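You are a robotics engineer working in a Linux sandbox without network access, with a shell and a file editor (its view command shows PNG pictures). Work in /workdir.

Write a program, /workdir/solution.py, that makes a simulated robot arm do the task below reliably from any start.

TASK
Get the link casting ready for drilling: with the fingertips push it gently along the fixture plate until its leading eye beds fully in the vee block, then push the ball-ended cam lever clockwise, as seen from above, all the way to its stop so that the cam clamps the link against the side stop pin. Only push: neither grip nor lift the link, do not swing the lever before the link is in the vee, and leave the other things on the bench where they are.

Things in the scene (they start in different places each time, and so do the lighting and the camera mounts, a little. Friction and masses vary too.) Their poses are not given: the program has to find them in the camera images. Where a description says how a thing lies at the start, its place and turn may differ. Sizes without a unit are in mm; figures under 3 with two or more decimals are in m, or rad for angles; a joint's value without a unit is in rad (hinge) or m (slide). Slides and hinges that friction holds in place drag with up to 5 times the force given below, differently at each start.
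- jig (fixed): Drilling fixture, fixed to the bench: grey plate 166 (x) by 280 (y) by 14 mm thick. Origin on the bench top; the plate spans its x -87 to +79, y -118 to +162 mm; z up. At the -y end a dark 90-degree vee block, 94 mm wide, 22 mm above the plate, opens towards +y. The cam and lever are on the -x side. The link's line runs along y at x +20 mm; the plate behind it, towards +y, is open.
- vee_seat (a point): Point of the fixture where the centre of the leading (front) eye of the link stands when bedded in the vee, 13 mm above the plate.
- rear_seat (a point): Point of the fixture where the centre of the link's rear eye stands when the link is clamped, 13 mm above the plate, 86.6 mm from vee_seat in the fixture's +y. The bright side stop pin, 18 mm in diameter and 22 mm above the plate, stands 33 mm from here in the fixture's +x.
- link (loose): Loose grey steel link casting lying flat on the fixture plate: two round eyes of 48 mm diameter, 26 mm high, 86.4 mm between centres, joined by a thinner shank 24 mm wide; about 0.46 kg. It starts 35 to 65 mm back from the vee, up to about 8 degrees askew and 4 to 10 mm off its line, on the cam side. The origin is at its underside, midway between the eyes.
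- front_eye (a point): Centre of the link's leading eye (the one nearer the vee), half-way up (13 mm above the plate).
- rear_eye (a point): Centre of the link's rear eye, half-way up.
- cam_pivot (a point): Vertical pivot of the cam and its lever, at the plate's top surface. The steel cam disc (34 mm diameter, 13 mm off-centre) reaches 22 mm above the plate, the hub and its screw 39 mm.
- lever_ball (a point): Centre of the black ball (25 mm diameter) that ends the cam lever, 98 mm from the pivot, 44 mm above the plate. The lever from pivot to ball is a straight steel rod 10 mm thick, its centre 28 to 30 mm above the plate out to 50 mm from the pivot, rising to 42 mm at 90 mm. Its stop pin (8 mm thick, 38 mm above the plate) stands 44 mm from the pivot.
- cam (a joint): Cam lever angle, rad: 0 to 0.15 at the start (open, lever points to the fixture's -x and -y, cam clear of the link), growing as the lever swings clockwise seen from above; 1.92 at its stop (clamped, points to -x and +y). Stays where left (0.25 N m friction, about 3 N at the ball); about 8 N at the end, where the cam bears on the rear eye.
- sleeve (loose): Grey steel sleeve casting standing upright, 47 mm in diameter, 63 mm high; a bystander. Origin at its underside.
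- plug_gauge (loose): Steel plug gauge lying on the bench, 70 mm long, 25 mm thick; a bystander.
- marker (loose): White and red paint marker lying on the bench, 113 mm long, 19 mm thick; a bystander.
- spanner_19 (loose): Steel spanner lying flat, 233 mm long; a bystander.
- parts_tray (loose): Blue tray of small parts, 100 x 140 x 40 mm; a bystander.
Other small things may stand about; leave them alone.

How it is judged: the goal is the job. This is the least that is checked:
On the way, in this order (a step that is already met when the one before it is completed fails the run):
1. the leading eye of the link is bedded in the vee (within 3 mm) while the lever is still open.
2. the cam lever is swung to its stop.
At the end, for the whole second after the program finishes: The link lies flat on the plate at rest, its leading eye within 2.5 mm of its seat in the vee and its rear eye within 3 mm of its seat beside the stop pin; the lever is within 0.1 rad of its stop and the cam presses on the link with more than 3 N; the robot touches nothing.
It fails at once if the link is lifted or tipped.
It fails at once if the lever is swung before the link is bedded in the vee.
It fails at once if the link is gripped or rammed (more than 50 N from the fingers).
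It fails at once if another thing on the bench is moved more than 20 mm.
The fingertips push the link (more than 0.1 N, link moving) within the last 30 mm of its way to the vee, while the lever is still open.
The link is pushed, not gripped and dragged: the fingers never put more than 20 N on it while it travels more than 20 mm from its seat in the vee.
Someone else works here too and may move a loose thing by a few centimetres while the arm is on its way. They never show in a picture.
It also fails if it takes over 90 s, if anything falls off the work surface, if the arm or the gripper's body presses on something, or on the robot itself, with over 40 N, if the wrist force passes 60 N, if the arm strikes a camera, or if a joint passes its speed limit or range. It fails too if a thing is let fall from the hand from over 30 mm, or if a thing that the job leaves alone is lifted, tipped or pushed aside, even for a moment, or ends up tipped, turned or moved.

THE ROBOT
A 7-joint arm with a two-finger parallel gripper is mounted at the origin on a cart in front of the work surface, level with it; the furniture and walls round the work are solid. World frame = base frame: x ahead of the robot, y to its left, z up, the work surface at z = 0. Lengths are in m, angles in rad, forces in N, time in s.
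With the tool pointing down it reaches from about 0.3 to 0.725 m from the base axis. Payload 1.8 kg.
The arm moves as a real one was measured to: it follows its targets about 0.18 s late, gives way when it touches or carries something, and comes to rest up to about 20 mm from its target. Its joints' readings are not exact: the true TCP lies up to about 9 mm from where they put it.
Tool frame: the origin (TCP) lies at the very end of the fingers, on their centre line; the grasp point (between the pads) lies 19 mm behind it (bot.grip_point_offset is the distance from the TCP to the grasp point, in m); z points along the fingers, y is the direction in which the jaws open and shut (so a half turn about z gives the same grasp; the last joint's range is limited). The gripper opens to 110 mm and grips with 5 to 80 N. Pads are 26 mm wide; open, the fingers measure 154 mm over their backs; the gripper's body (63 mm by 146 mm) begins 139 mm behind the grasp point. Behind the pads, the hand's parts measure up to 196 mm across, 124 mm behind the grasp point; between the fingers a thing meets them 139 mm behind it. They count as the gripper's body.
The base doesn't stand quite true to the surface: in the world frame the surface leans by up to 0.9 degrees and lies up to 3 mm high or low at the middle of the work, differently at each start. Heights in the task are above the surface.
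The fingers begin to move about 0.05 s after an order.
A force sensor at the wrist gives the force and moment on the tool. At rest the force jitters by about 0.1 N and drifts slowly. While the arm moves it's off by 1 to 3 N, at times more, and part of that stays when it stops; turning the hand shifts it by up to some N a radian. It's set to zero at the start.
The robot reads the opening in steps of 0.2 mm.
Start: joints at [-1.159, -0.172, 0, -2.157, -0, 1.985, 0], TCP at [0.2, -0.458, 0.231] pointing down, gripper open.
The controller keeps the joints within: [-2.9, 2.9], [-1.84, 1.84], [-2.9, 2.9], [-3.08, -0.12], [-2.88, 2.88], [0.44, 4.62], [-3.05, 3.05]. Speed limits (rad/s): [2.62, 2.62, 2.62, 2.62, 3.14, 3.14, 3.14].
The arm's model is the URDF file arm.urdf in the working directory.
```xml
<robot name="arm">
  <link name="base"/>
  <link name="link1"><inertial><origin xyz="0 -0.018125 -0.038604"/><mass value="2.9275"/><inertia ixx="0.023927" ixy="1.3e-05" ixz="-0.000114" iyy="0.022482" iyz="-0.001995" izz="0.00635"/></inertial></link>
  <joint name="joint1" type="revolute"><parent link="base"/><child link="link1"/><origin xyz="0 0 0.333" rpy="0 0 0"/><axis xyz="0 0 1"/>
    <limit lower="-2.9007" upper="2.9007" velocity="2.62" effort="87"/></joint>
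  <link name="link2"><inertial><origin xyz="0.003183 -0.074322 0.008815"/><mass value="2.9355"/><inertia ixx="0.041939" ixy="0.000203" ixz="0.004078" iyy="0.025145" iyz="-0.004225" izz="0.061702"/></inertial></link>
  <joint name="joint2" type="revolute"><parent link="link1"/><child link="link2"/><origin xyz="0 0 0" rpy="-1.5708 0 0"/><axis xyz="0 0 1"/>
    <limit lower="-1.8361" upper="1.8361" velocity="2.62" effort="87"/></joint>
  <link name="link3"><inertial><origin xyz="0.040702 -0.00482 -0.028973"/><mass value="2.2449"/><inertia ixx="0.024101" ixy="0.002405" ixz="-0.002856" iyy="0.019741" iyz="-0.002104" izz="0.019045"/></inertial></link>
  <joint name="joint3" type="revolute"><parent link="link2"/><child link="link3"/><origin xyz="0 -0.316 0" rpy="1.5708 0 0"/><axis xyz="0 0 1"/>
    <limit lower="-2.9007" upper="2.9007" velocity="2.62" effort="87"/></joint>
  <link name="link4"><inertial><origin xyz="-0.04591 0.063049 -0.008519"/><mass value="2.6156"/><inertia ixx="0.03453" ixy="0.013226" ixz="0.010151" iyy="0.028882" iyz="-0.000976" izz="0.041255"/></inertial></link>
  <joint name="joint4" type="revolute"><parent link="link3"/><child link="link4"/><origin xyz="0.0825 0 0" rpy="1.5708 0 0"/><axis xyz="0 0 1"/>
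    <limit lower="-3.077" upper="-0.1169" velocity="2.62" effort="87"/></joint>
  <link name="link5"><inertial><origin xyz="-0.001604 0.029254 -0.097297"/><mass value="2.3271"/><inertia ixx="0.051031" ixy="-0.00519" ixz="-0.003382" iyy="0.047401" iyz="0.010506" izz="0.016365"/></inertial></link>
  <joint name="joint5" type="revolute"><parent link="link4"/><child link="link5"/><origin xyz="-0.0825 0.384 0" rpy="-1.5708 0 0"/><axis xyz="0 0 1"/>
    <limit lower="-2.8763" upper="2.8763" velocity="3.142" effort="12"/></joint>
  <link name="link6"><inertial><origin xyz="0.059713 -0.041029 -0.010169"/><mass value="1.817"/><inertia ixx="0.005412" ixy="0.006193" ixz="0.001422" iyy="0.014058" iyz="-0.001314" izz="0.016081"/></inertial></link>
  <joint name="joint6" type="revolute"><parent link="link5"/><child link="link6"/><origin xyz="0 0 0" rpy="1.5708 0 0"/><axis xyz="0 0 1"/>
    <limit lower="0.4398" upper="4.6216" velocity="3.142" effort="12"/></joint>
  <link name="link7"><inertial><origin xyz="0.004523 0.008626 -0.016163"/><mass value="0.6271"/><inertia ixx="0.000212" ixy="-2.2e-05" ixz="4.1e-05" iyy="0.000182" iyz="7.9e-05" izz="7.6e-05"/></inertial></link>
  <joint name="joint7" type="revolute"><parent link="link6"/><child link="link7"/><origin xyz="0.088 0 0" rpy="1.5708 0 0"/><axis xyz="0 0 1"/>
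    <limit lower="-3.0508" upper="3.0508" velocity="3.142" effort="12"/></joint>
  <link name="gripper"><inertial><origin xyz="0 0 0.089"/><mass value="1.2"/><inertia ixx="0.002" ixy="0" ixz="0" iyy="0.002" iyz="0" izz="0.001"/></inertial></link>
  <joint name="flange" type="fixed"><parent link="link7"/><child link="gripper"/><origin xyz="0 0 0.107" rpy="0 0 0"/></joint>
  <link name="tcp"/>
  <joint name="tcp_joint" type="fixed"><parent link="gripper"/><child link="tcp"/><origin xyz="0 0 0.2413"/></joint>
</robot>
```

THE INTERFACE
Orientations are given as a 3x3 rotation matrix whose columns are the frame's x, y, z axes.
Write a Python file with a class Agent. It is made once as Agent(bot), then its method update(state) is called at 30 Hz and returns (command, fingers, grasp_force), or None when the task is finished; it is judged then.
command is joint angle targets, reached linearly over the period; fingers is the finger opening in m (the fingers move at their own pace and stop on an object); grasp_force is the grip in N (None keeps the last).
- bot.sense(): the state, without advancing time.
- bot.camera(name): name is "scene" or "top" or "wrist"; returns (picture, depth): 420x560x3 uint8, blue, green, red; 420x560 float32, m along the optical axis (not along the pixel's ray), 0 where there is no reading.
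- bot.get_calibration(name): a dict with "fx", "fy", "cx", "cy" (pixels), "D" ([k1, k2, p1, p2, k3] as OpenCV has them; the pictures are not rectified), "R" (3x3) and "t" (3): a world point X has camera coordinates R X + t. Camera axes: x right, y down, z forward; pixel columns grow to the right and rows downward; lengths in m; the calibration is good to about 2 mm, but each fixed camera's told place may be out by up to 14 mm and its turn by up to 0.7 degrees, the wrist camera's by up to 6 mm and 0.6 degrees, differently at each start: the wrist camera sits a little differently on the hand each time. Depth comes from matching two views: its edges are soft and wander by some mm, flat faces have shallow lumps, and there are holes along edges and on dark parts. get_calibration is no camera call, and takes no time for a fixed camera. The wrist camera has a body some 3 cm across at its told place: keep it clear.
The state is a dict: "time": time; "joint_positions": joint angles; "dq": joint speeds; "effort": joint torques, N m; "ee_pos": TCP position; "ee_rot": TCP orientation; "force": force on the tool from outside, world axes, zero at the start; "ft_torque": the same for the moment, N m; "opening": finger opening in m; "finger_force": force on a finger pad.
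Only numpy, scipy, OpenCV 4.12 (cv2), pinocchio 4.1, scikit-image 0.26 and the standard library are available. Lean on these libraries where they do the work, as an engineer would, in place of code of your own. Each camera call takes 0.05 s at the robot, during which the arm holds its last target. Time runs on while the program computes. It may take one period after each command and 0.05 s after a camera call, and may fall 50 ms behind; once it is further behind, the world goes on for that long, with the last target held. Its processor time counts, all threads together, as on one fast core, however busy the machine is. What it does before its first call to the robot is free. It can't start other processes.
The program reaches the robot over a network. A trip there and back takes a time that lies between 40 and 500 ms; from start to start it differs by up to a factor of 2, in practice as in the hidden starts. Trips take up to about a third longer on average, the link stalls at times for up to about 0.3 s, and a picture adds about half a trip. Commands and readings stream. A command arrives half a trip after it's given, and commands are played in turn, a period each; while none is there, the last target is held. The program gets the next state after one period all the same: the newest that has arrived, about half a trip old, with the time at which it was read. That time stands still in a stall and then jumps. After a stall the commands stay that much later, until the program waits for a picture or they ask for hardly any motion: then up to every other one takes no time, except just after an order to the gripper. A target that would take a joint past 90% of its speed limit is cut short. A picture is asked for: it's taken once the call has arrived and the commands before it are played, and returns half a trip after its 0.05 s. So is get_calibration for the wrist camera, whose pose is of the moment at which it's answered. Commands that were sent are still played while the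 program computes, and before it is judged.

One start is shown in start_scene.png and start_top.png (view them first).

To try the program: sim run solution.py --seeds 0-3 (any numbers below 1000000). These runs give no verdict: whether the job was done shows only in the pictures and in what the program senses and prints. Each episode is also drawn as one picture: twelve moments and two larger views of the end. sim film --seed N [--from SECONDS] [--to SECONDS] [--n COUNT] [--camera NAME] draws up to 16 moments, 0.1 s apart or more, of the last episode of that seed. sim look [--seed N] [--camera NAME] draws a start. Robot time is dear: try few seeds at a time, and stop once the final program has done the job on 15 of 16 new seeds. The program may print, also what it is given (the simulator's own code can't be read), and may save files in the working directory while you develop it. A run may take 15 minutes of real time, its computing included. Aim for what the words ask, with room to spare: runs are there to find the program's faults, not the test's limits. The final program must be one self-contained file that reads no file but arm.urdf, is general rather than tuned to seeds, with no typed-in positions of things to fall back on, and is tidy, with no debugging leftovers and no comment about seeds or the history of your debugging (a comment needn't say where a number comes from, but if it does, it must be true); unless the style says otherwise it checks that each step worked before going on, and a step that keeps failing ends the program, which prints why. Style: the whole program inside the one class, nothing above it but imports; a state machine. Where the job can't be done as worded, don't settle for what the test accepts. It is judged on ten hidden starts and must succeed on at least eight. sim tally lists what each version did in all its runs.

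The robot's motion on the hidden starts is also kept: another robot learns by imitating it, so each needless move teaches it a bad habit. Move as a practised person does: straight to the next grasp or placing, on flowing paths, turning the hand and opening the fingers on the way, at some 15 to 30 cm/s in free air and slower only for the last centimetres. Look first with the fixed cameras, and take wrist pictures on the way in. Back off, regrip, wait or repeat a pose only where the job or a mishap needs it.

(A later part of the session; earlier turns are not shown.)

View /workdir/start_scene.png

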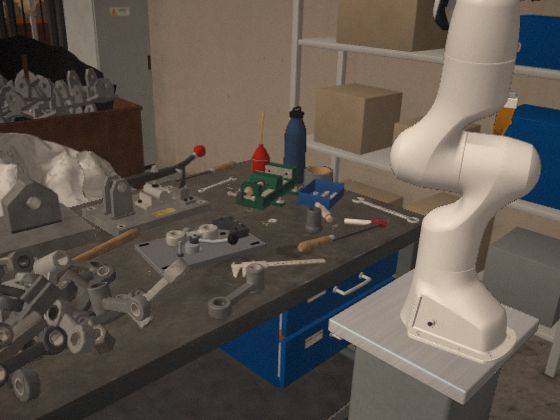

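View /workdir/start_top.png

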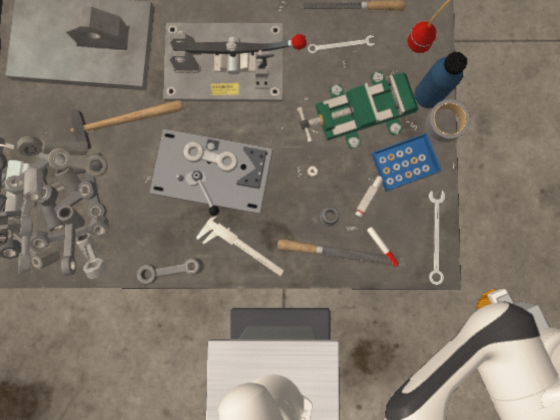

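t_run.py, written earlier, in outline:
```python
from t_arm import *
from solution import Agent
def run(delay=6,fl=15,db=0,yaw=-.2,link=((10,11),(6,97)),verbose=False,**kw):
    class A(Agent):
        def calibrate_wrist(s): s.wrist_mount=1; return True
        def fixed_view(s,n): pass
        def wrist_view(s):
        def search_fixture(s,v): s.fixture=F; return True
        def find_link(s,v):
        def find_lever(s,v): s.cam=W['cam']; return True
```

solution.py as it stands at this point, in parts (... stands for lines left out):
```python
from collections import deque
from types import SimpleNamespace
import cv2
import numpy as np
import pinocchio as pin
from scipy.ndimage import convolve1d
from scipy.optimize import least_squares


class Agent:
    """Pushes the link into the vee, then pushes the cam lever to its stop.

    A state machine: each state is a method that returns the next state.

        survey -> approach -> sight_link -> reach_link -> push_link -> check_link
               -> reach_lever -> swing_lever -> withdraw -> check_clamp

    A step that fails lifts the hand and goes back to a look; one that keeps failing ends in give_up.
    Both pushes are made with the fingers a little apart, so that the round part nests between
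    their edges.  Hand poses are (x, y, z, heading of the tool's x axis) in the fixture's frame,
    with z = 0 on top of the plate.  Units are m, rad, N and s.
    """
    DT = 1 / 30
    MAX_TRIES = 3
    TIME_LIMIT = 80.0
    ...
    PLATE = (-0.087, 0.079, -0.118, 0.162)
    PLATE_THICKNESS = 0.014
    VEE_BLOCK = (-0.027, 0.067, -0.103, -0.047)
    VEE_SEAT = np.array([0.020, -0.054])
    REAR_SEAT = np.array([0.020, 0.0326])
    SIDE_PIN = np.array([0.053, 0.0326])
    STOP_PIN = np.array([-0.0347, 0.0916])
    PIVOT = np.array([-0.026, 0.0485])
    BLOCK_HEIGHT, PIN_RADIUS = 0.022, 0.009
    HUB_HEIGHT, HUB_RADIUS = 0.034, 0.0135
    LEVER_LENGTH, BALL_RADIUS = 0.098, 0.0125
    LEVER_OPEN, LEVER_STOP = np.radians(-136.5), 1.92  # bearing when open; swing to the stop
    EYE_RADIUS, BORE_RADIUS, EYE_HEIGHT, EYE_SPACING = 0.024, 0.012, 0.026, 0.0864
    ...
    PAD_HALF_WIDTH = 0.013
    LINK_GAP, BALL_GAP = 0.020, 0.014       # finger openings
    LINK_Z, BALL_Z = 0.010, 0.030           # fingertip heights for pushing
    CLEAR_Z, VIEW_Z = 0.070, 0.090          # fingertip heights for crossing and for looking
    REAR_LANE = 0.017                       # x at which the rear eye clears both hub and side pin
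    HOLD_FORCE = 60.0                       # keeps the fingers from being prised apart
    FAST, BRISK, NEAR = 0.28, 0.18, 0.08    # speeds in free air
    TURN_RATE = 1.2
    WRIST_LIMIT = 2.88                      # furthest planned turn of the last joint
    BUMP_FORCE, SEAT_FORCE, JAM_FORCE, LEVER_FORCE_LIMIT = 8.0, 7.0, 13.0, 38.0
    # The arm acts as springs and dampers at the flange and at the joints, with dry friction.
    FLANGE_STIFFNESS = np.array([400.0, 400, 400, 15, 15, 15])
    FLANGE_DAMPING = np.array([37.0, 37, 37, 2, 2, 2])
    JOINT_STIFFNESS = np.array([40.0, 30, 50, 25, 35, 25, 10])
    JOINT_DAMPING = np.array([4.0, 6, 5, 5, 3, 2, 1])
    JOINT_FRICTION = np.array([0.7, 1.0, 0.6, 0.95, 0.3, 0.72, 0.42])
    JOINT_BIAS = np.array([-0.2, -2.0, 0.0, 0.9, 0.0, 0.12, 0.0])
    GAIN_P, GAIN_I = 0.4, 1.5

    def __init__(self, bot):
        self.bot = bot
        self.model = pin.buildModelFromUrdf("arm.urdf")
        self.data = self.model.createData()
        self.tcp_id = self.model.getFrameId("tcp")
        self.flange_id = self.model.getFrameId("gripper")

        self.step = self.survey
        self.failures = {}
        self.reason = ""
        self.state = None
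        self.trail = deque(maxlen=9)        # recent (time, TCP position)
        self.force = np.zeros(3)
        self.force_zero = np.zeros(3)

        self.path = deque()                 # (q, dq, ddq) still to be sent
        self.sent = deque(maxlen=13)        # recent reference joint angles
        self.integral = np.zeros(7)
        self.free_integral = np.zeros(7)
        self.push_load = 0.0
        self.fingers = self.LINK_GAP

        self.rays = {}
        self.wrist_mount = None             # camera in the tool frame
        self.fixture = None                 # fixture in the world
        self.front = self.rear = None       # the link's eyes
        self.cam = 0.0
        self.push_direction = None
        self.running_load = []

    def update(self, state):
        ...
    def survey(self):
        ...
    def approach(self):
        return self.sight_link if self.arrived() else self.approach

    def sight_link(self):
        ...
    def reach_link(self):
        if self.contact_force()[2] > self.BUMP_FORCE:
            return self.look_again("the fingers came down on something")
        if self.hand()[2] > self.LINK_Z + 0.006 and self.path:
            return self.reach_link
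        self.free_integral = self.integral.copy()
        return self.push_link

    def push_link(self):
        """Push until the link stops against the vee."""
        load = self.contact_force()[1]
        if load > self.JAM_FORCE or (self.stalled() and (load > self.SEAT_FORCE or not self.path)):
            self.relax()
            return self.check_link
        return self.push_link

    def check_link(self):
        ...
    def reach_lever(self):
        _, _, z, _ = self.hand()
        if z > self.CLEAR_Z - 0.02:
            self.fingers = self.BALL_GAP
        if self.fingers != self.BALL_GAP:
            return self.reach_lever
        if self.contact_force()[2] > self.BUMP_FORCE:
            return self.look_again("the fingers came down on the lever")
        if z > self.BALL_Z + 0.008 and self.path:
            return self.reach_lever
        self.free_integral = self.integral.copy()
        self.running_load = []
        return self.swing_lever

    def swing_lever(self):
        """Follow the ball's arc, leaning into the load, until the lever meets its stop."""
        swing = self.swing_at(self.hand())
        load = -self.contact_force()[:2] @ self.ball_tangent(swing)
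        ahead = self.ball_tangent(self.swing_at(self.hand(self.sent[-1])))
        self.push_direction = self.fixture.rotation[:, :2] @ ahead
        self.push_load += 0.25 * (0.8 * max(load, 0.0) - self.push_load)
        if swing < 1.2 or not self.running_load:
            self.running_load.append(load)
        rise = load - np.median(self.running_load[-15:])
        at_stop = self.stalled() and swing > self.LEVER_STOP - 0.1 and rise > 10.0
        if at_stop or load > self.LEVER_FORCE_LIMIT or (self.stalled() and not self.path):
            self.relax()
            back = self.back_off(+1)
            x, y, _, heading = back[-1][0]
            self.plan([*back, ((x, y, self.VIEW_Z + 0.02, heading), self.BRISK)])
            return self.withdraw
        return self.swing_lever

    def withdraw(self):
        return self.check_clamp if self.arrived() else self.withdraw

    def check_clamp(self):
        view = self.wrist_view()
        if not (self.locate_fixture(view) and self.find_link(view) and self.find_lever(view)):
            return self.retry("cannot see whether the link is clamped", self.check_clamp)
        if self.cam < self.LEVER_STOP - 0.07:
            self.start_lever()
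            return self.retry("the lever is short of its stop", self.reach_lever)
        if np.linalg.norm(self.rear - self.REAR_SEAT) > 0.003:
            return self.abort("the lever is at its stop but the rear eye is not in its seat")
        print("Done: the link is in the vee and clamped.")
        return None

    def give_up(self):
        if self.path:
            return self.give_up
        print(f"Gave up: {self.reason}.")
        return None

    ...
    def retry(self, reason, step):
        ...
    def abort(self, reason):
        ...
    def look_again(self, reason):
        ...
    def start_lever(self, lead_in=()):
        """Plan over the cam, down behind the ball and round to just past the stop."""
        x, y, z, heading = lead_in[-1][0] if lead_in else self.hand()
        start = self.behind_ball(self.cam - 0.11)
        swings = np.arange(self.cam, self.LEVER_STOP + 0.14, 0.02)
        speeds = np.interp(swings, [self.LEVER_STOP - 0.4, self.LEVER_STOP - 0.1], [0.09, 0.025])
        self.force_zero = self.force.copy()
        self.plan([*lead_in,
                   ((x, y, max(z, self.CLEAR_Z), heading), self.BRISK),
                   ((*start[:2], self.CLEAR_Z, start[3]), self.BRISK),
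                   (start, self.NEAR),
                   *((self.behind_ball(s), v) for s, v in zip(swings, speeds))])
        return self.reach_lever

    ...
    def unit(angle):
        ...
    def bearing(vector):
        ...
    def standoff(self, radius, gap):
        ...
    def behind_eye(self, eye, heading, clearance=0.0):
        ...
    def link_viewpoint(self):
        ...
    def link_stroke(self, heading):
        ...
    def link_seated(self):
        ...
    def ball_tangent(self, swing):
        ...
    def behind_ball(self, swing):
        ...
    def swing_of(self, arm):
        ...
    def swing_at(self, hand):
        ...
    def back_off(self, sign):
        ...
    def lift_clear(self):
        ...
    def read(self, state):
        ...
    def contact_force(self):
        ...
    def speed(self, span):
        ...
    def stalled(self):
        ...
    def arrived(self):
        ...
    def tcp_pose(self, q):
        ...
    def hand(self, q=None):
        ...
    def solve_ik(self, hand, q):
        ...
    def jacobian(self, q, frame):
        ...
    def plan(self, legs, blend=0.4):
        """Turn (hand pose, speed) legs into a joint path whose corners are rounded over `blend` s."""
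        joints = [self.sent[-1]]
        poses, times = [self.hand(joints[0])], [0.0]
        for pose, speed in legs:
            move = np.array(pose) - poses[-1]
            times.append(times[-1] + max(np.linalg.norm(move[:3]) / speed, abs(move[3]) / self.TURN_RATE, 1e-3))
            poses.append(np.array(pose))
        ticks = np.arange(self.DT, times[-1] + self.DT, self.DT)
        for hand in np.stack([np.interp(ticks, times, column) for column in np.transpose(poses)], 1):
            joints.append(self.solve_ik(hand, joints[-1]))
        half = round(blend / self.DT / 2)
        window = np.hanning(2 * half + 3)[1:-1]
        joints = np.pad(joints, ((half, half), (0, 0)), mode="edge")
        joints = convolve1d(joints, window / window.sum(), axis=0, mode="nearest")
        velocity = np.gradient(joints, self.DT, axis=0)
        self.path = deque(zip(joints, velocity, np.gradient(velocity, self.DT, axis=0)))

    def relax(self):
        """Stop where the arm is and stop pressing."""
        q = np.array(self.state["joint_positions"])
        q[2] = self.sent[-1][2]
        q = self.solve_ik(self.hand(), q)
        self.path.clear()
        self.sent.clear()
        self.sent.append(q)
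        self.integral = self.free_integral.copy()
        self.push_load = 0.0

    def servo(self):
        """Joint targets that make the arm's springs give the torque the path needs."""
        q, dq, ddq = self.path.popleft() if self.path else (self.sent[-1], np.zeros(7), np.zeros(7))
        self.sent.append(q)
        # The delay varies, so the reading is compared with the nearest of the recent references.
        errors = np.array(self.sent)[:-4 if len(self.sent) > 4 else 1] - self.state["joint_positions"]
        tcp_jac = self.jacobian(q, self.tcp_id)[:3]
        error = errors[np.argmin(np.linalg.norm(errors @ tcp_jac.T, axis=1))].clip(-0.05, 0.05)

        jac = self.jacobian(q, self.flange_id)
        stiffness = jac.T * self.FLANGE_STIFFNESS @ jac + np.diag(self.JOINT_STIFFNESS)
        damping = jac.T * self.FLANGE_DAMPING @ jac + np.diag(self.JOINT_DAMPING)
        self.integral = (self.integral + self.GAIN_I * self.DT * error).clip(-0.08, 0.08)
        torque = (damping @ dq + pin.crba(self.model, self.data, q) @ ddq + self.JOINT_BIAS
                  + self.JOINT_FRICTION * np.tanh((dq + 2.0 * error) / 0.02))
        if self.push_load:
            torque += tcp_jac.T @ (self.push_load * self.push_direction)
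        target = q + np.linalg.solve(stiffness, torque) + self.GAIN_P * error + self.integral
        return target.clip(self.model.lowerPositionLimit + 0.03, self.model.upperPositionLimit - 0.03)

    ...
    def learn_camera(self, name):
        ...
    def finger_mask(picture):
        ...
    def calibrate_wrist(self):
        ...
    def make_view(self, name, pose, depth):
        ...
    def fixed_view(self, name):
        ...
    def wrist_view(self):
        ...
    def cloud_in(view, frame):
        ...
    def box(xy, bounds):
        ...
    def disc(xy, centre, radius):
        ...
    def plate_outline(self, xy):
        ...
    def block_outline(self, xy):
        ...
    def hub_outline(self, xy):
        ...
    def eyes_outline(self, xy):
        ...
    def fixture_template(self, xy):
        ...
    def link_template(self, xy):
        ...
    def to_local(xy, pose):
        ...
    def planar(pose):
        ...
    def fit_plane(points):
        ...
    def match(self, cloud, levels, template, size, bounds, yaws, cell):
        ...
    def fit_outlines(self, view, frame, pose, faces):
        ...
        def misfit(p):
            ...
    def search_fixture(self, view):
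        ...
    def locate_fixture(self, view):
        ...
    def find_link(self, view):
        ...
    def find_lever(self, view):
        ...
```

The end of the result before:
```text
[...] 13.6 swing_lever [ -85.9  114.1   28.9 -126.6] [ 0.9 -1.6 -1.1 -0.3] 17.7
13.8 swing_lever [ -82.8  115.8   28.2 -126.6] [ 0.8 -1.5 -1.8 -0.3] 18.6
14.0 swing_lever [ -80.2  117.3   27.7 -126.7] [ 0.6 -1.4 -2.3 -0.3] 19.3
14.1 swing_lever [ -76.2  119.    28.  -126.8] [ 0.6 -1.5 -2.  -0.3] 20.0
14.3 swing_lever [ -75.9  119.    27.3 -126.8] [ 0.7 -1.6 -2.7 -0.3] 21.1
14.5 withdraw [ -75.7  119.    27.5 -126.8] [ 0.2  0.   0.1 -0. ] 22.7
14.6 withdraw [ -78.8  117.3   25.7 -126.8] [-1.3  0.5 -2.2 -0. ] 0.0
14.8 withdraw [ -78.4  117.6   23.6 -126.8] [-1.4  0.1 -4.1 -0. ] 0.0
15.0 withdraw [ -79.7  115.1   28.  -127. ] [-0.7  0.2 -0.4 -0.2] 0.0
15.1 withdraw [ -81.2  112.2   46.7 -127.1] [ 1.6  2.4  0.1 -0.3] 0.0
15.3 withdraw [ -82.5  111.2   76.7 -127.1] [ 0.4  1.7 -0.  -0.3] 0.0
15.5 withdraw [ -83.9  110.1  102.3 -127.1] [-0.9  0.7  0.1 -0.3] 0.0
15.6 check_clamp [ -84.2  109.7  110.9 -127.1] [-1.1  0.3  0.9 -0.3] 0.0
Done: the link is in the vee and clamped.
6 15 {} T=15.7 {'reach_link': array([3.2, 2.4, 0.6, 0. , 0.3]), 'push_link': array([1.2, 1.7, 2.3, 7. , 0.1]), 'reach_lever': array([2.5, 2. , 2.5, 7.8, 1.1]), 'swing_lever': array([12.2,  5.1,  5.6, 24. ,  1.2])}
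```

```bash
cd /workdir; python - <<'E'
s=open('solution.py').read()
def rep(a,b,n=1):
    global s
    assert s.count(a)==n,(a,s.count(a))
    s=s.replace(a,b)
rep('''        self.path = deque()                 # (q, dq, ddq) still to be sent
''','''        self.path = None                    # rows of (q, dq, ddq), a period apart; None when at rest
        self.cursor, self.pace = 0.0, 1.0   # place on the path, and rows advanced each period
''')
rep("self.path = deque(zip(joints, velocity, np.gradient(velocity, self.DT, axis=0)))",
"""self.path = np.stack([joints, velocity, np.gradient(velocity, self.DT, axis=0)], 1)
        self.cursor, self.pace = 0.0, 1.0""")
rep("self.path.clear()","self.path = None")
s=s.replace("not self.path","self.path is None").replace("and self.path:","and self.path is not None:").replace("if self.path:\n","if self.path is not None:\n")
rep('''    def servo(self):
''','''    def next_reference(self):
        if self.path is None:
            return self.sent[-1], np.zeros(7), np.zeros(7)
        row, part = int(self.cursor), self.cursor % 1
        q, dq, ddq = (1 - part) * self.path[row] + part * self.path[row + 1]
        self.cursor += self.pace
        if self.cursor >= len(self.path) - 1:
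            self.path = None
        return q, self.pace * dq, self.pace ** 2 * ddq

    def servo(self):
''')
rep("self.path.popleft() if self.path else (self.sent[-1], np.zeros(7), np.zeros(7))","self.next_reference()")
rep('''        self.push_load += 0.25 * (0.8 * max(load, 0.0) - self.push_load)
''','''        lag = self.LEVER_LENGTH * (self.swing_at(self.hand(self.sent[-7])) - swing)
        self.push_load += 0.3 * (self.AL * max(load, 0.0) + self.KL * lag - self.push_load)
        self.pace += 0.3 * (np.interp(lag, self.LAG, [1.0, 0.1]) - self.pace)
''')
rep("    GAIN_P, GAIN_I","    AL=.9; KL=300; LAG=[.003,.009]; V0=.03; V1=.08\n    GAIN_P, GAIN_I")
rep("speeds = np.interp(swings, [self.LEVER_STOP - 0.4, self.LEVER_STOP - 0.1], [0.09, 0.025])",
"speeds = np.minimum(np.interp(swings - self.cam, [0.08, 0.4], [self.V0, self.V1]),\n                            np.interp(self.LEVER_STOP - swings, [0.1, 0.4], [0.03, self.V1]))")
open('solution.py','w').write(s)
E
cat > t_sw.py <<'E'
from t_run import *
from multiprocessing import Pool
import io,contextlib
def f(a):
    o=io.StringIO()
    with contextlib.redirect_stdout(o): run(a[0],a[1],**a[2])
    return o.getvalue().replace('array','').replace('Done: the link is in the vee and clamped.\n','')
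J=[(d,fl,kw) for kw in eval(sys.argv[1]) for d,fl in ((6,15),(9,15),(4,3),(8,3))]
print(''.join(Pool(4).map(f,J)))
E
OMP_NUM_THREADS=1 python t_sw.py "[{},dict(KL=0),dict(KL=600),dict(KL=300,AL=.7),dict(KL=0,AL=1.),dict(GAIN_I=.7),dict(GAIN_P=.8)]"
```

```text
6 15 {} T=17.6 {'reach_link': ([3.2, 2.4, 0.6, 0. , 0.3]), 'push_link': ([1.2, 1.7, 2.3, 7. , 0.1]), 'reach_lever': ([2.5, 2. , 2.5, 7.8, 1.1]), 'swing_lever': ([ 7.4,  5.9,  7.4, 30.6,  1. ])}
9 15 {} T=19.2 {'reach_link': ([3. , 2. , 0.9, 0. , 0.3]), 'push_link': ([ 1.5,  1.9,  3.7, 11.5,  0.1]), 'reach_lever': ([ 4.2,  3.6,  3. , 12.4,  1.1]), 'swing_lever': ([13.3, 14.7,  8. , 32.3,  1. ])}
4 3 {} T=16.4 {'reach_link': ([2.7, 2.1, 1. , 0. , 0.3]), 'push_link': ([ 1.5,  1.7,  2.5, 11.8,  0.1]), 'reach_lever': ([ 3.2,  2.1,  2.2, 12.7,  1.1]), 'swing_lever': ([ 3.2,  3.2,  3.9, 17.8,  1. ])}
8 3 {} T=17.2 {'reach_link': ([3.1, 2. , 0.8, 0. , 0.3]), 'push_link': ([1.4, 2. , 3.2, 8.7, 0.1]), 'reach_lever': ([3.4, 3.6, 3. , 9.5, 1.1]), 'swing_lever': ([ 2.9,  4.3,  3.6, 27. ,  1. ])}
6 15 {'KL': 0} T=17.0 {'reach_link': ([3.2, 2.4, 0.6, 0. , 0.3]), 'push_link': ([1.2, 1.7, 2.3, 7. , 0.1]), 'reach_lever': ([2.5, 2. , 2.5, 7.8, 1.1]), 'swing_lever': ([ 6. ,  3.8,  6.3, 26.2,  1. ])}
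9 15 {'KL': 0} T=17.7 {'reach_link': ([3. , 2. , 0.9, 0. , 0.3]), 'push_link': ([ 1.5,  1.9,  3.7, 11.5,  0.1]), 'reach_lever': ([ 4.2,  3.6,  3. , 12.4,  1.1]), 'swing_lever': ([10. ,  7.4,  7.4, 27.1,  1.1])}
4 3 {'KL': 0} T=16.6 {'reach_link': ([2.7, 2.1, 1. , 0. , 0.3]), 'push_link': ([ 1.5,  1.7,  2.5, 11.8,  0.1]), 'reach_lever': ([ 3.2,  2.1,  2.2, 12.7,  1.1]), 'swing_lever': ([ 5.8,  3.7,  4.6, 17. ,  1. ])}
8 3 {'KL': 0} T=17.1 {'reach_link': ([3.1, 2. , 0.8, 0. , 0.3]), 'push_link': ([1.4, 2. , 3.2, 8.7, 0.1]), 'reach_lever': ([3.4, 3.6, 3. , 9.5, 1.1]), 'swing_lever': ([ 3.7,  4.3,  4.3, 18.3,  1.1])}
6 15 {'KL': 600} T=18.6 {'reach_link': ([3.2, 2.4, 0.6, 0. , 0.3]), 'push_link': ([1.2, 1.7, 2.3, 7. , 0.1]), 'reach_lever': ([2.5, 2. , 2.5, 7.8, 1.1]), 'swing_lever': ([15.9, 22.9,  8.5, 37.5,  1. ])}
9 15 {'KL': 600} T=17.8 {'reach_link': ([3. , 2. , 0.9, 0. , 0.3]), 'push_link': ([ 1.5,  1.9,  3.7, 11.5,  0.1]), 'reach_lever': ([ 4.2,  3.6,  3. , 12.4,  1.1]), 'swing_lever': ([44.9, 69. , 35.1, 19.2,  1.7])}
4 3 {'KL': 600} T=16.9 {'reach_link': ([2.7, 2.1, 1. , 0. , 0.3]), 'push_link': ([ 1.5,  1.7,  2.5, 11.8,  0.1]), 'reach_lever': ([ 3.2,  2.1,  2.2, 12.7,  1.1]), 'swing_lever': ([ 6.1,  3.5,  7.6, 29.9,  1.1])}
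8 3 {'KL': 600} T=17.4 {'reach_link': ([3.1, 2. , 0.8, 0. , 0.3]), 'push_link': ([1.4, 2. , 3.2, 8.7, 0.1]), 'reach_lever': ([3.4, 3.6, 3. , 9.5, 1.1]), 'swing_lever': ([ 2.8,  4. ,  4.2, 33.5,  1.1])}
6 15 {'KL': 300, 'AL': 0.7} T=18.4 {'reach_link': ([3.2, 2.4, 0.6, 0. , 0.3]), 'push_link': ([1.2, 1.7, 2.3, 7. , 0.1]), 'reach_lever': ([2.5, 2. , 2.5, 7.8, 1.1]), 'swing_lever': ([ 6.1,  4.1,  6.4, 27.4,  1. ])}
9 15 {'KL': 300, 'AL': 0.7} T=19.9 {'reach_link': ([3. , 2. , 0.9, 0. , 0.3]), 'push_link': ([ 1.5,  1.9,  3.7, 11.5,  0.1]), 'reach_lever': ([ 4.2,  3.6,  3. , 12.4,  1.1]), 'swing_lever': ([ 9.9,  8.7,  7.4, 32. ,  1. ])}
4 3 {'KL': 300, 'AL': 0.7} T=16.7 {'reach_link': ([2.7, 2.1, 1. , 0. , 0.3]), 'push_link': ([ 1.5,  1.7,  2.5, 11.8,  0.1]), 'reach_lever': ([ 3.2,  2.1,  2.2, 12.7,  1.1]), 'swing_lever': ([ 1.3,  2.4,  3.5, 21.7,  1. ])}
8 3 {'KL': 300, 'AL': 0.7} T=17.3 {'reach_link': ([3.1, 2. , 0.8, 0. , 0.3]), 'push_link': ([1.4, 2. , 3.2, 8.7, 0.1]), 'reach_lever': ([3.4, 3.6, 3. , 9.5, 1.1]), 'swing_lever': ([ 2.7,  2.8,  3.7, 21. ,  1.1])}
6 15 {'KL': 0, 'AL': 1.0} T=17.0 {'reach_link': ([3.2, 2.4, 0.6, 0. , 0.3]), 'push_link': ([1.2, 1.7, 2.3, 7. , 0.1]), 'reach_lever': ([2.5, 2. , 2.5, 7.8, 1.1]), 'swing_lever': ([ 6.9,  5.7,  6.8, 30. ,  1. ])}
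9 15 {'KL': 0, 'AL': 1.0} T=17.6 {'reach_link': ([3. , 2. , 0.9, 0. , 0.3]), 'push_link': ([ 1.5,  1.9,  3.7, 11.5,  0.1]), 'reach_lever': ([ 4.2,  3.6,  3. , 12.4,  1.1]), 'swing_lever': ([10.8,  7.2,  7.8, 28.9,  1. ])}
4 3 {'KL': 0, 'AL': 1.0} T=16.5 {'reach_link': ([2.7, 2.1, 1. , 0. , 0.3]), 'push_link': ([ 1.5,  1.7,  2.5, 11.8,  0.1]), 'reach_lever': ([ 3.2,  2.1,  2.2, 12.7,  1.1]), 'swing_lever': ([ 6.5,  4.4,  5.1, 17.1,  1. ])}
8 3 {'KL': 0, 'AL': 1.0} T=17.0 {'reach_link': ([3.1, 2. , 0.8, 0. , 0.3]), 'push_link': ([1.4, 2. , 3.2, 8.7, 0.1]), 'reach_lever': ([3.4, 3.6, 3. , 9.5, 1.1]), 'swing_lever': ([ 2.9,  4.7,  4.1, 19.7,  1. ])}
6 15 {'GAIN_I': 0.7} T=17.2 {'reach_link': ([3.3, 2.1, 1.9, 0. , 0.3]), 'push_link': ([1.7, 2. , 3.4, 7.1, 0.1]), 'reach_lever': ([2.6, 2. , 2.2, 7.5, 1.1]), 'swing_lever': ([ 6.1,  5.2,  6. , 27.3,  1. ])}
9 15 {'GAIN_I': 0.7} T=18.9 {'reach_link': ([3.1, 2. , 1.6, 0. , 0.3]), 'push_link': ([1.6, 2.4, 3.4, 8.2, 0.1]), 'reach_lever': ([2.9, 3.2, 2.6, 8.8, 1.1]), 'swing_lever': ([ 9.5,  8.6,  7. , 28.6,  1. ])}
4 3 {'GAIN_I': 0.7} T=16.7 {'reach_link': ([2.7, 2. , 2. , 0. , 0.3]), 'push_link': ([ 1.9,  1.9,  3.1, 10.5,  0.1]), 'reach_lever': ([ 2.4,  1.8,  2.4, 11.1,  1.1]), 'swing_lever': ([ 1.6,  4. ,  4.4, 28.7,  1. ])}
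8 3 {'GAIN_I': 0.7} T=17.2 {'reach_link': ([3.1, 2.1, 1.7, 0. , 0.3]), 'push_link': ([1.6, 2.3, 3.4, 9.5, 0.1]), 'reach_lever': ([ 3.8,  3.3,  2.6, 10.1,  1.1]), 'swing_lever': ([ 2.7,  3.5,  4.3, 21.3,  1. ])}
6 15 {'GAIN_P': 0.8} T=17.8 {'reach_link': ([2.8, 2.6, 1.9, 0. , 0.3]), 'push_link': ([2.9, 1.5, 2.8, 8.6, 0.1]), 'reach_lever': ([5.4, 3.2, 3. , 9.5, 1.1]), 'swing_lever': ([12.1,  7.3,  7.7, 34.9,  1.2])}
9 15 {'GAIN_P': 0.8} T=31.7 {'reach_link': ([3.8, 1.6, 1.1, 0. , 0.3]), 'push_link': ([ 3.9,  1.7,  3.9, 13.1,  0.1]), 'reach_lever': ([ 5.1,  6.5,  4. , 14.1,  1.1]), 'swing_lever': ([ 58. , 133.3,  93. ,  27.8,   2.7])}
4 3 {'GAIN_P': 0.8} T=16.4 {'reach_link': ([1.9, 3.2, 0.7, 0. , 0.3]), 'push_link': ([ 1.6,  1.6,  2.9, 13.4,  0.1]), 'reach_lever': ([ 5.4,  5.1,  2.4, 14.2,  1.2]), 'swing_lever': ([ 5.4,  6.2,  3.8, 18.3,  1.2])}
8 3 {'GAIN_P': 0.8} T=17.5 {'reach_link': ([2.2, 3.5, 1.9, 0. , 0.3]), 'push_link': ([3. , 2.6, 4.7, 8. , 0.1]), 'reach_lever': ([3.2, 4.1, 3.8, 8.9, 1.1]), 'swing_lever': ([ 4.2,  3.9,  8.2, 37. ,  1.1])}
```

```bash
cd /workdir; OMP_NUM_THREADS=1 python t_sw.py "[dict(KL=0,AL=a,GAIN_I=i,GAIN_P=p,LAG=l) for a,i,p,l in ((.8,1,.2,[.003,.009]),(.8,1,.2,[.004,.02]),(.9,.7,0,[.004,.02]),(.7,1,.2,[.004,.02]),(.85,.5,.3,[.004,.02]),(.85,1,0,[.004,.02]))]" | sed "s/'reach_link.*'push/'push/; s/'reach_lever.*'swing/'swing/"
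```

```text
6 15 {'KL': 0, 'AL': 0.8, 'GAIN_I': 1, 'GAIN_P': 0.2, 'LAG': [0.003, 0.009]} T=17.9 {'push_link': ([1.5, 1.8, 2.7, 7. , 0.1]), 'swing_lever': ([ 4. ,  3. ,  3.9, 27.4,  1. ])}
9 15 {'KL': 0, 'AL': 0.8, 'GAIN_I': 1, 'GAIN_P': 0.2, 'LAG': [0.003, 0.009]} T=18.8 {'push_link': ([1.6, 1.8, 2.8, 8.7, 0.1]), 'swing_lever': ([ 8.2,  4.4,  5.8, 27.8,  1. ])}
4 3 {'KL': 0, 'AL': 0.8, 'GAIN_I': 1, 'GAIN_P': 0.2, 'LAG': [0.003, 0.009]} T=16.4 {'push_link': ([1.7, 1.8, 2.7, 7.2, 0.1]), 'swing_lever': ([ 2.3,  2.5,  3.8, 15.6,  1. ])}
8 3 {'KL': 0, 'AL': 0.8, 'GAIN_I': 1, 'GAIN_P': 0.2, 'LAG': [0.003, 0.009]} T=17.3 {'push_link': ([1.6, 1.8, 2.6, 9.6, 0.1]), 'swing_lever': ([ 2.3,  2.9,  4.3, 16.2,  1. ])}
6 15 {'KL': 0, 'AL': 0.8, 'GAIN_I': 1, 'GAIN_P': 0.2, 'LAG': [0.004, 0.02]} T=16.8 {'push_link': ([1.5, 1.8, 2.7, 7. , 0.1]), 'swing_lever': ([ 3.9,  3.3,  3.9, 23. ,  1. ])}
9 15 {'KL': 0, 'AL': 0.8, 'GAIN_I': 1, 'GAIN_P': 0.2, 'LAG': [0.004, 0.02]} T=17.6 {'push_link': ([1.6, 1.8, 2.8, 8.7, 0.1]), 'swing_lever': ([ 8.4,  4.5,  5.5, 22.3,  1. ])}
4 3 {'KL': 0, 'AL': 0.8, 'GAIN_I': 1, 'GAIN_P': 0.2, 'LAG': [0.004, 0.02]} T=16.1 {'push_link': ([1.7, 1.8, 2.7, 7.2, 0.1]), 'swing_lever': ([ 2.3,  2.2,  3.8, 11.5,  1. ])}
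8 3 {'KL': 0, 'AL': 0.8, 'GAIN_I': 1, 'GAIN_P': 0.2, 'LAG': [0.004, 0.02]} T=17.1 {'push_link': ([1.6, 1.8, 2.6, 9.6, 0.1]), 'swing_lever': ([ 2.3,  2.9,  4.3, 14. ,  1. ])}
6 15 {'KL': 0, 'AL': 0.9, 'GAIN_I': 0.7, 'GAIN_P': 0, 'LAG': [0.004, 0.02]} T=16.8 {'push_link': ([1.8, 1.8, 3.1, 7.2, 0.1]), 'swing_lever': ([ 4.5,  3.7,  4.5, 23.5,  1. ])}
9 15 {'KL': 0, 'AL': 0.9, 'GAIN_I': 0.7, 'GAIN_P': 0, 'LAG': [0.004, 0.02]} T=18.2 {'push_link': ([ 1.8,  4.8,  3.1, 11. ,  0.1]), 'swing_lever': ([ 8. ,  6.8,  7.2, 28. ,  1. ])}
4 3 {'KL': 0, 'AL': 0.9, 'GAIN_I': 0.7, 'GAIN_P': 0, 'LAG': [0.004, 0.02]} T=16.3 {'push_link': ([1.8, 1.8, 3. , 8.8, 0.1]), 'swing_lever': ([ 3.7,  4. ,  4.9, 13.2,  1. ])}
8 3 {'KL': 0, 'AL': 0.9, 'GAIN_I': 0.7, 'GAIN_P': 0, 'LAG': [0.004, 0.02]} T=16.9 {'push_link': ([1.8, 1.8, 3.1, 7.1, 0.1]), 'swing_lever': ([ 1.8,  2.3,  6.2, 13.7,  1. ])}
6 15 {'KL': 0, 'AL': 0.7, 'GAIN_I': 1, 'GAIN_P': 0.2, 'LAG': [0.004, 0.02]} T=17.4 {'push_link': ([1.5, 1.8, 2.7, 7. , 0.1]), 'swing_lever': ([ 3.6,  3.2,  3.6, 21.7,  1. ])}
9 15 {'KL': 0, 'AL': 0.7, 'GAIN_I': 1, 'GAIN_P': 0.2, 'LAG': [0.004, 0.02]} T=18.2 {'push_link': ([1.6, 1.8, 2.8, 8.7, 0.1]), 'swing_lever': ([ 9. ,  3.6,  5.2, 21.8,  1. ])}
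4 3 {'KL': 0, 'AL': 0.7, 'GAIN_I': 1, 'GAIN_P': 0.2, 'LAG': [0.004, 0.02]} T=16.1 {'push_link': ([1.7, 1.8, 2.7, 7.2, 0.1]), 'swing_lever': ([ 1.5,  1.5,  3.8, 11.2,  1. ])}
8 3 {'KL': 0, 'AL': 0.7, 'GAIN_I': 1, 'GAIN_P': 0.2, 'LAG': [0.004, 0.02]} T=17.0 {'push_link': ([1.6, 1.8, 2.6, 9.6, 0.1]), 'swing_lever': ([ 2.3,  2.8,  4. , 11.8,  1. ])}
6 15 {'KL': 0, 'AL': 0.85, 'GAIN_I': 0.5, 'GAIN_P': 0.3, 'LAG': [0.004, 0.02]} T=16.8 {'push_link': ([1.8, 2.1, 3.6, 7.2, 0.1]), 'swing_lever': ([ 3.7,  3.1,  3.5, 23.9,  1. ])}
9 15 {'KL': 0, 'AL': 0.85, 'GAIN_I': 0.5, 'GAIN_P': 0.3, 'LAG': [0.004, 0.02]} T=18.1 {'push_link': ([ 2. ,  3.5,  3.5, 11.3,  0.1]), 'swing_lever': ([ 5.7,  5.6,  4.6, 25.8,  1. ])}
4 3 {'KL': 0, 'AL': 0.85, 'GAIN_I': 0.5, 'GAIN_P': 0.3, 'LAG': [0.004, 0.02]} T=16.1 {'push_link': ([2. , 2. , 3.3, 7.2, 0.1]), 'swing_lever': ([ 1.9,  2.2,  4.4, 12.9,  1. ])}
8 3 {'KL': 0, 'AL': 0.85, 'GAIN_I': 0.5, 'GAIN_P': 0.3, 'LAG': [0.004, 0.02]} T=17.1 {'push_link': ([1.8, 2.1, 3.5, 7.9, 0.1]), 'swing_lever': ([ 2.5,  2.8,  4.7, 15.6,  1. ])}
6 15 {'KL': 0, 'AL': 0.85, 'GAIN_I': 1, 'GAIN_P': 0, 'LAG': [0.004, 0.02]} T=16.8 {'push_link': ([1.5, 1.5, 2.2, 7.2, 0.1]), 'swing_lever': ([ 4.4,  3.9,  4.1, 23.4,  1. ])}
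9 15 {'KL': 0, 'AL': 0.85, 'GAIN_I': 1, 'GAIN_P': 0, 'LAG': [0.004, 0.02]} T=18.2 {'push_link': ([ 1.5,  5.8,  3.3, 12.2,  0.1]), 'swing_lever': ([ 9.5,  6.8,  6.7, 27.5,  1. ])}
4 3 {'KL': 0, 'AL': 0.85, 'GAIN_I': 1, 'GAIN_P': 0, 'LAG': [0.004, 0.02]} T=16.1 {'push_link': ([1.6, 1.5, 2.2, 7.1, 0.1]), 'swing_lever': ([ 2.9,  2.7,  4. , 11.9,  1. ])}
8 3 {'KL': 0, 'AL': 0.85, 'GAIN_I': 1, 'GAIN_P': 0, 'LAG': [0.004, 0.02]} T=16.8 {'push_link': ([1.5, 1.5, 2.3, 7.2, 0.1]), 'swing_lever': ([ 2.1,  2. ,  5.4, 13.1,  1. ])}
```

```bash
cd /workdir; python - <<'E'
s=open('solution.py').read()
def rep(a,b,n=1):
    global s
    assert s.count(a)==n,(a,s.count(a))
    s=s.replace(a,b)
rep("    AL=.9; KL=300; LAG=[.003,.009]; V0=.03; V1=.08\n","")
rep("GAIN_P, GAIN_I = 0.4, 1.5","GAIN_P, GAIN_I, GAIN_LOAD = 0.2, 1.0, 0.75")
rep("self.AL * max(load, 0.0) + self.KL * lag","self.GAIN_LOAD * max(load, 0.0)")
rep("self.LAG","[0.004, 0.02]"); rep("self.V0","0.04"); rep("self.V1","0.09",2)
open('solution.py','w').write(s)
E
cat > dbg_tail.py <<'E'

import pickle as _p
_Base=Agent
class _Bot:
    def __init__(s,b): s.b=b; s.rec=[]
    def sense(s): r=s.b.sense(); s.rec.append(('sense',r)); return r
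    def camera(s,n): r=s.b.camera(n); s.rec.append(('camera',n,r)); return r
    def get_calibration(s,n): r=s.b.get_calibration(n); s.rec.append(('cal',n,r)); return r
class Agent(_Base):
    def __init__(s,bot): super().__init__(_Bot(bot)); s.L=[]
    def update(s,st):
        n=s.step.__name__; r=super().update(st); m=s.step.__name__ if s.step else 'END'
        if s.fixture is not None:
            s.L.append(dict(t=st['time'],n=n,h=s.hand(),ref=s.hand(s.sent[-1]),f=s.contact_force(),st=st,cmd=None if r is None else r[0],pace=s.pace,fx=s.fixture.homogeneous.copy()))
            if n!=m and n in('survey','sight_link','check_link','check_clamp'):
                print(f"{st['time']:.1f} {n}>{m} fx",(s.fixture.translation*1e3).round(1),round(np.degrees(s.bearing(s.fixture.rotation[:,0])),1),'front',(s.front*1e3).round(1),'rear',(s.rear*1e3).round(1),'cam %.3f'%s.cam)
            elif n!=m and n in('push_link','swing_lever'): print(f"{st['time']:.1f} {n}>{m} hand",(s.hand()*[1e3,1e3,1e3,57.3]).round(1),'F',s.contact_force().round(1),'swing %.3f'%s.swing_at(s.hand()))
        if r is None:
            nm='data/r%04d.pkl'%(int(abs(s.L[0]['fx'][1,3])*1e6)%10000); _p.dump((s.L,s.bot.rec),open(nm,'wb')); print(nm)
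        return r
E
cat > go.sh <<'E'
cat solution.py dbg_tail.py > dbg.py; sim run dbg.py --seeds $1
E
cat > show.py <<'E'
import pickle,sys,numpy as np
np.set_printoptions(suppress=True,linewidth=200,precision=1)
L,rec=pickle.load(open(sys.argv[1],'rb')); k=int(sys.argv[2]) if len(sys.argv)>2 else 4; t0=float(sys.argv[3]) if len(sys.argv)>3 else 3
S=np.array([1e3,1e3,1e3,57.3])
for i in range(1,len(L),k):
    l=L[i]
    if l['t']<t0: continue
    P=np.array([x['ref'] for x in L[max(0,i-40):i+1]]); P=np.stack([np.interp(np.arange(0,len(P)-.99,.1),np.arange(len(P)),c) for c in P.T],1); e=l['h']-P[np.argmin(np.linalg.norm(P[:,:3]-l['h'][:3],axis=1))]
    print(f"{l['t']:.2f} {l['n']:12}",l['h']*S,'e',e*S,'F',l['f'],'op %.1f ff %.1f pace %.2f'%(l['st']['opening']*1e3,l['st']['finger_force'],l['pace']))
E
sh go.sh 0-1
```

```text
seed 0: ran (17.68 s, 0.34 s of it while the program computed)
  peaks (forces smoothed over 0.04 s; joint_speed as a share of its limit): {'wrist_N': 20.79, 'joint_speed': 0.4}
  printed:
    0.0 survey>approach fx [594.  178.9  23.2] 12.0 front [21.3 -1. ] rear [15.4 85.2] cam 0.000
    4.4 sight_link>reach_link fx [592.1 168.5  22. ] 14.1 front [18.3  1.3] rear [13.4 87.6] cam 0.032
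    8.4 push_link>check_link hand [ 15.8  67.2   8.7 -87.6] F [-0.1  7.  -1. ] swing 3.100
    8.5 check_link>reach_lever fx [591.3 169.5  20.9] 14.2 front [ 19.9 -54.7] rear [18.2 31.7] cam 0.016
    14.8 swing_lever>withdraw hand [ -83.3  129.3   31.  -149.5] F [-19.   -9.5   7.2] swing 1.948
    Done: the link is in the vee and clamped.
    16.1 check_clamp>END fx [590.6 169.6  23.4] 14.4 front [ 19.1 -54.4] rear [19.8 32. ] cam 1.857
    data/r8876.pkl
seed 1: ran (25.52 s, 0.4 s of it while the program computed)
  peaks (forces smoothed over 0.04 s; joint_speed as a share of its limit): {'wrist_N': 15.94, 'joint_speed': 0.4}
  printed:
    0.0 survey>approach fx [573.1 115.9   8.1] 12.0 front [15.2 -7.7] rear [14.5 78.7] cam 0.000
    4.2 sight_link>reach_link fx [589.6  93.7  17. ] 12.8 front [10.8 -6.5] rear [12.8 79.8] cam 0.070
    8.1 push_link>check_link hand [ 16.   66.5   8.8 -87.8] F [-0.4  7.  -0.4] swing 3.113
    8.1 check_link>reach_lever fx [589.2  94.3  15.7] 12.7 front [ 19.7 -54.6] rear [17.1 31.7] cam 0.040
    14.3 swing_lever>withdraw hand [ -85.8  130.3   30.5 -154.5] F [-15.   -6.2   3.8] swing 1.932
    Trying again: the lever is short of its stop.
    15.5 check_clamp>reach_lever fx [587.8  94.2  17.3] 13.0 front [ 19.3 -53.7] rear [19.9 32.7] cam 1.825
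    18.2 swing_lever>withdraw hand [ -84.8  129.4   29.  -154.7] F [-5.5 -1.2  2.3] swing 1.937
    Trying again: the lever is short of its stop.
    19.5 check_clamp>reach_lever fx [587.7  94.4  17.5] 13.0 front [ 19.2 -53.8] rear [19.9 32.6] cam 1.811
    22.2 swing_lever>withdraw hand [ -83.9  129.    28.2 -154.5] F [-6.  -1.2  2. ] swing 1.944
    23.4 check_clamp>give_up fx [587.8  94.4  17.4] 13.0 front [ 19.1 -54. ] rear [19.9 32.4] cam 1.808
    Gave up: the lever is short of its stop.
    data/r5931.pkl
seed 0 drawn, picture: /workdir/pics/film_12_0.png
seed 1 drawn, picture: /workdir/pics/film_12_1.png
2 run
```

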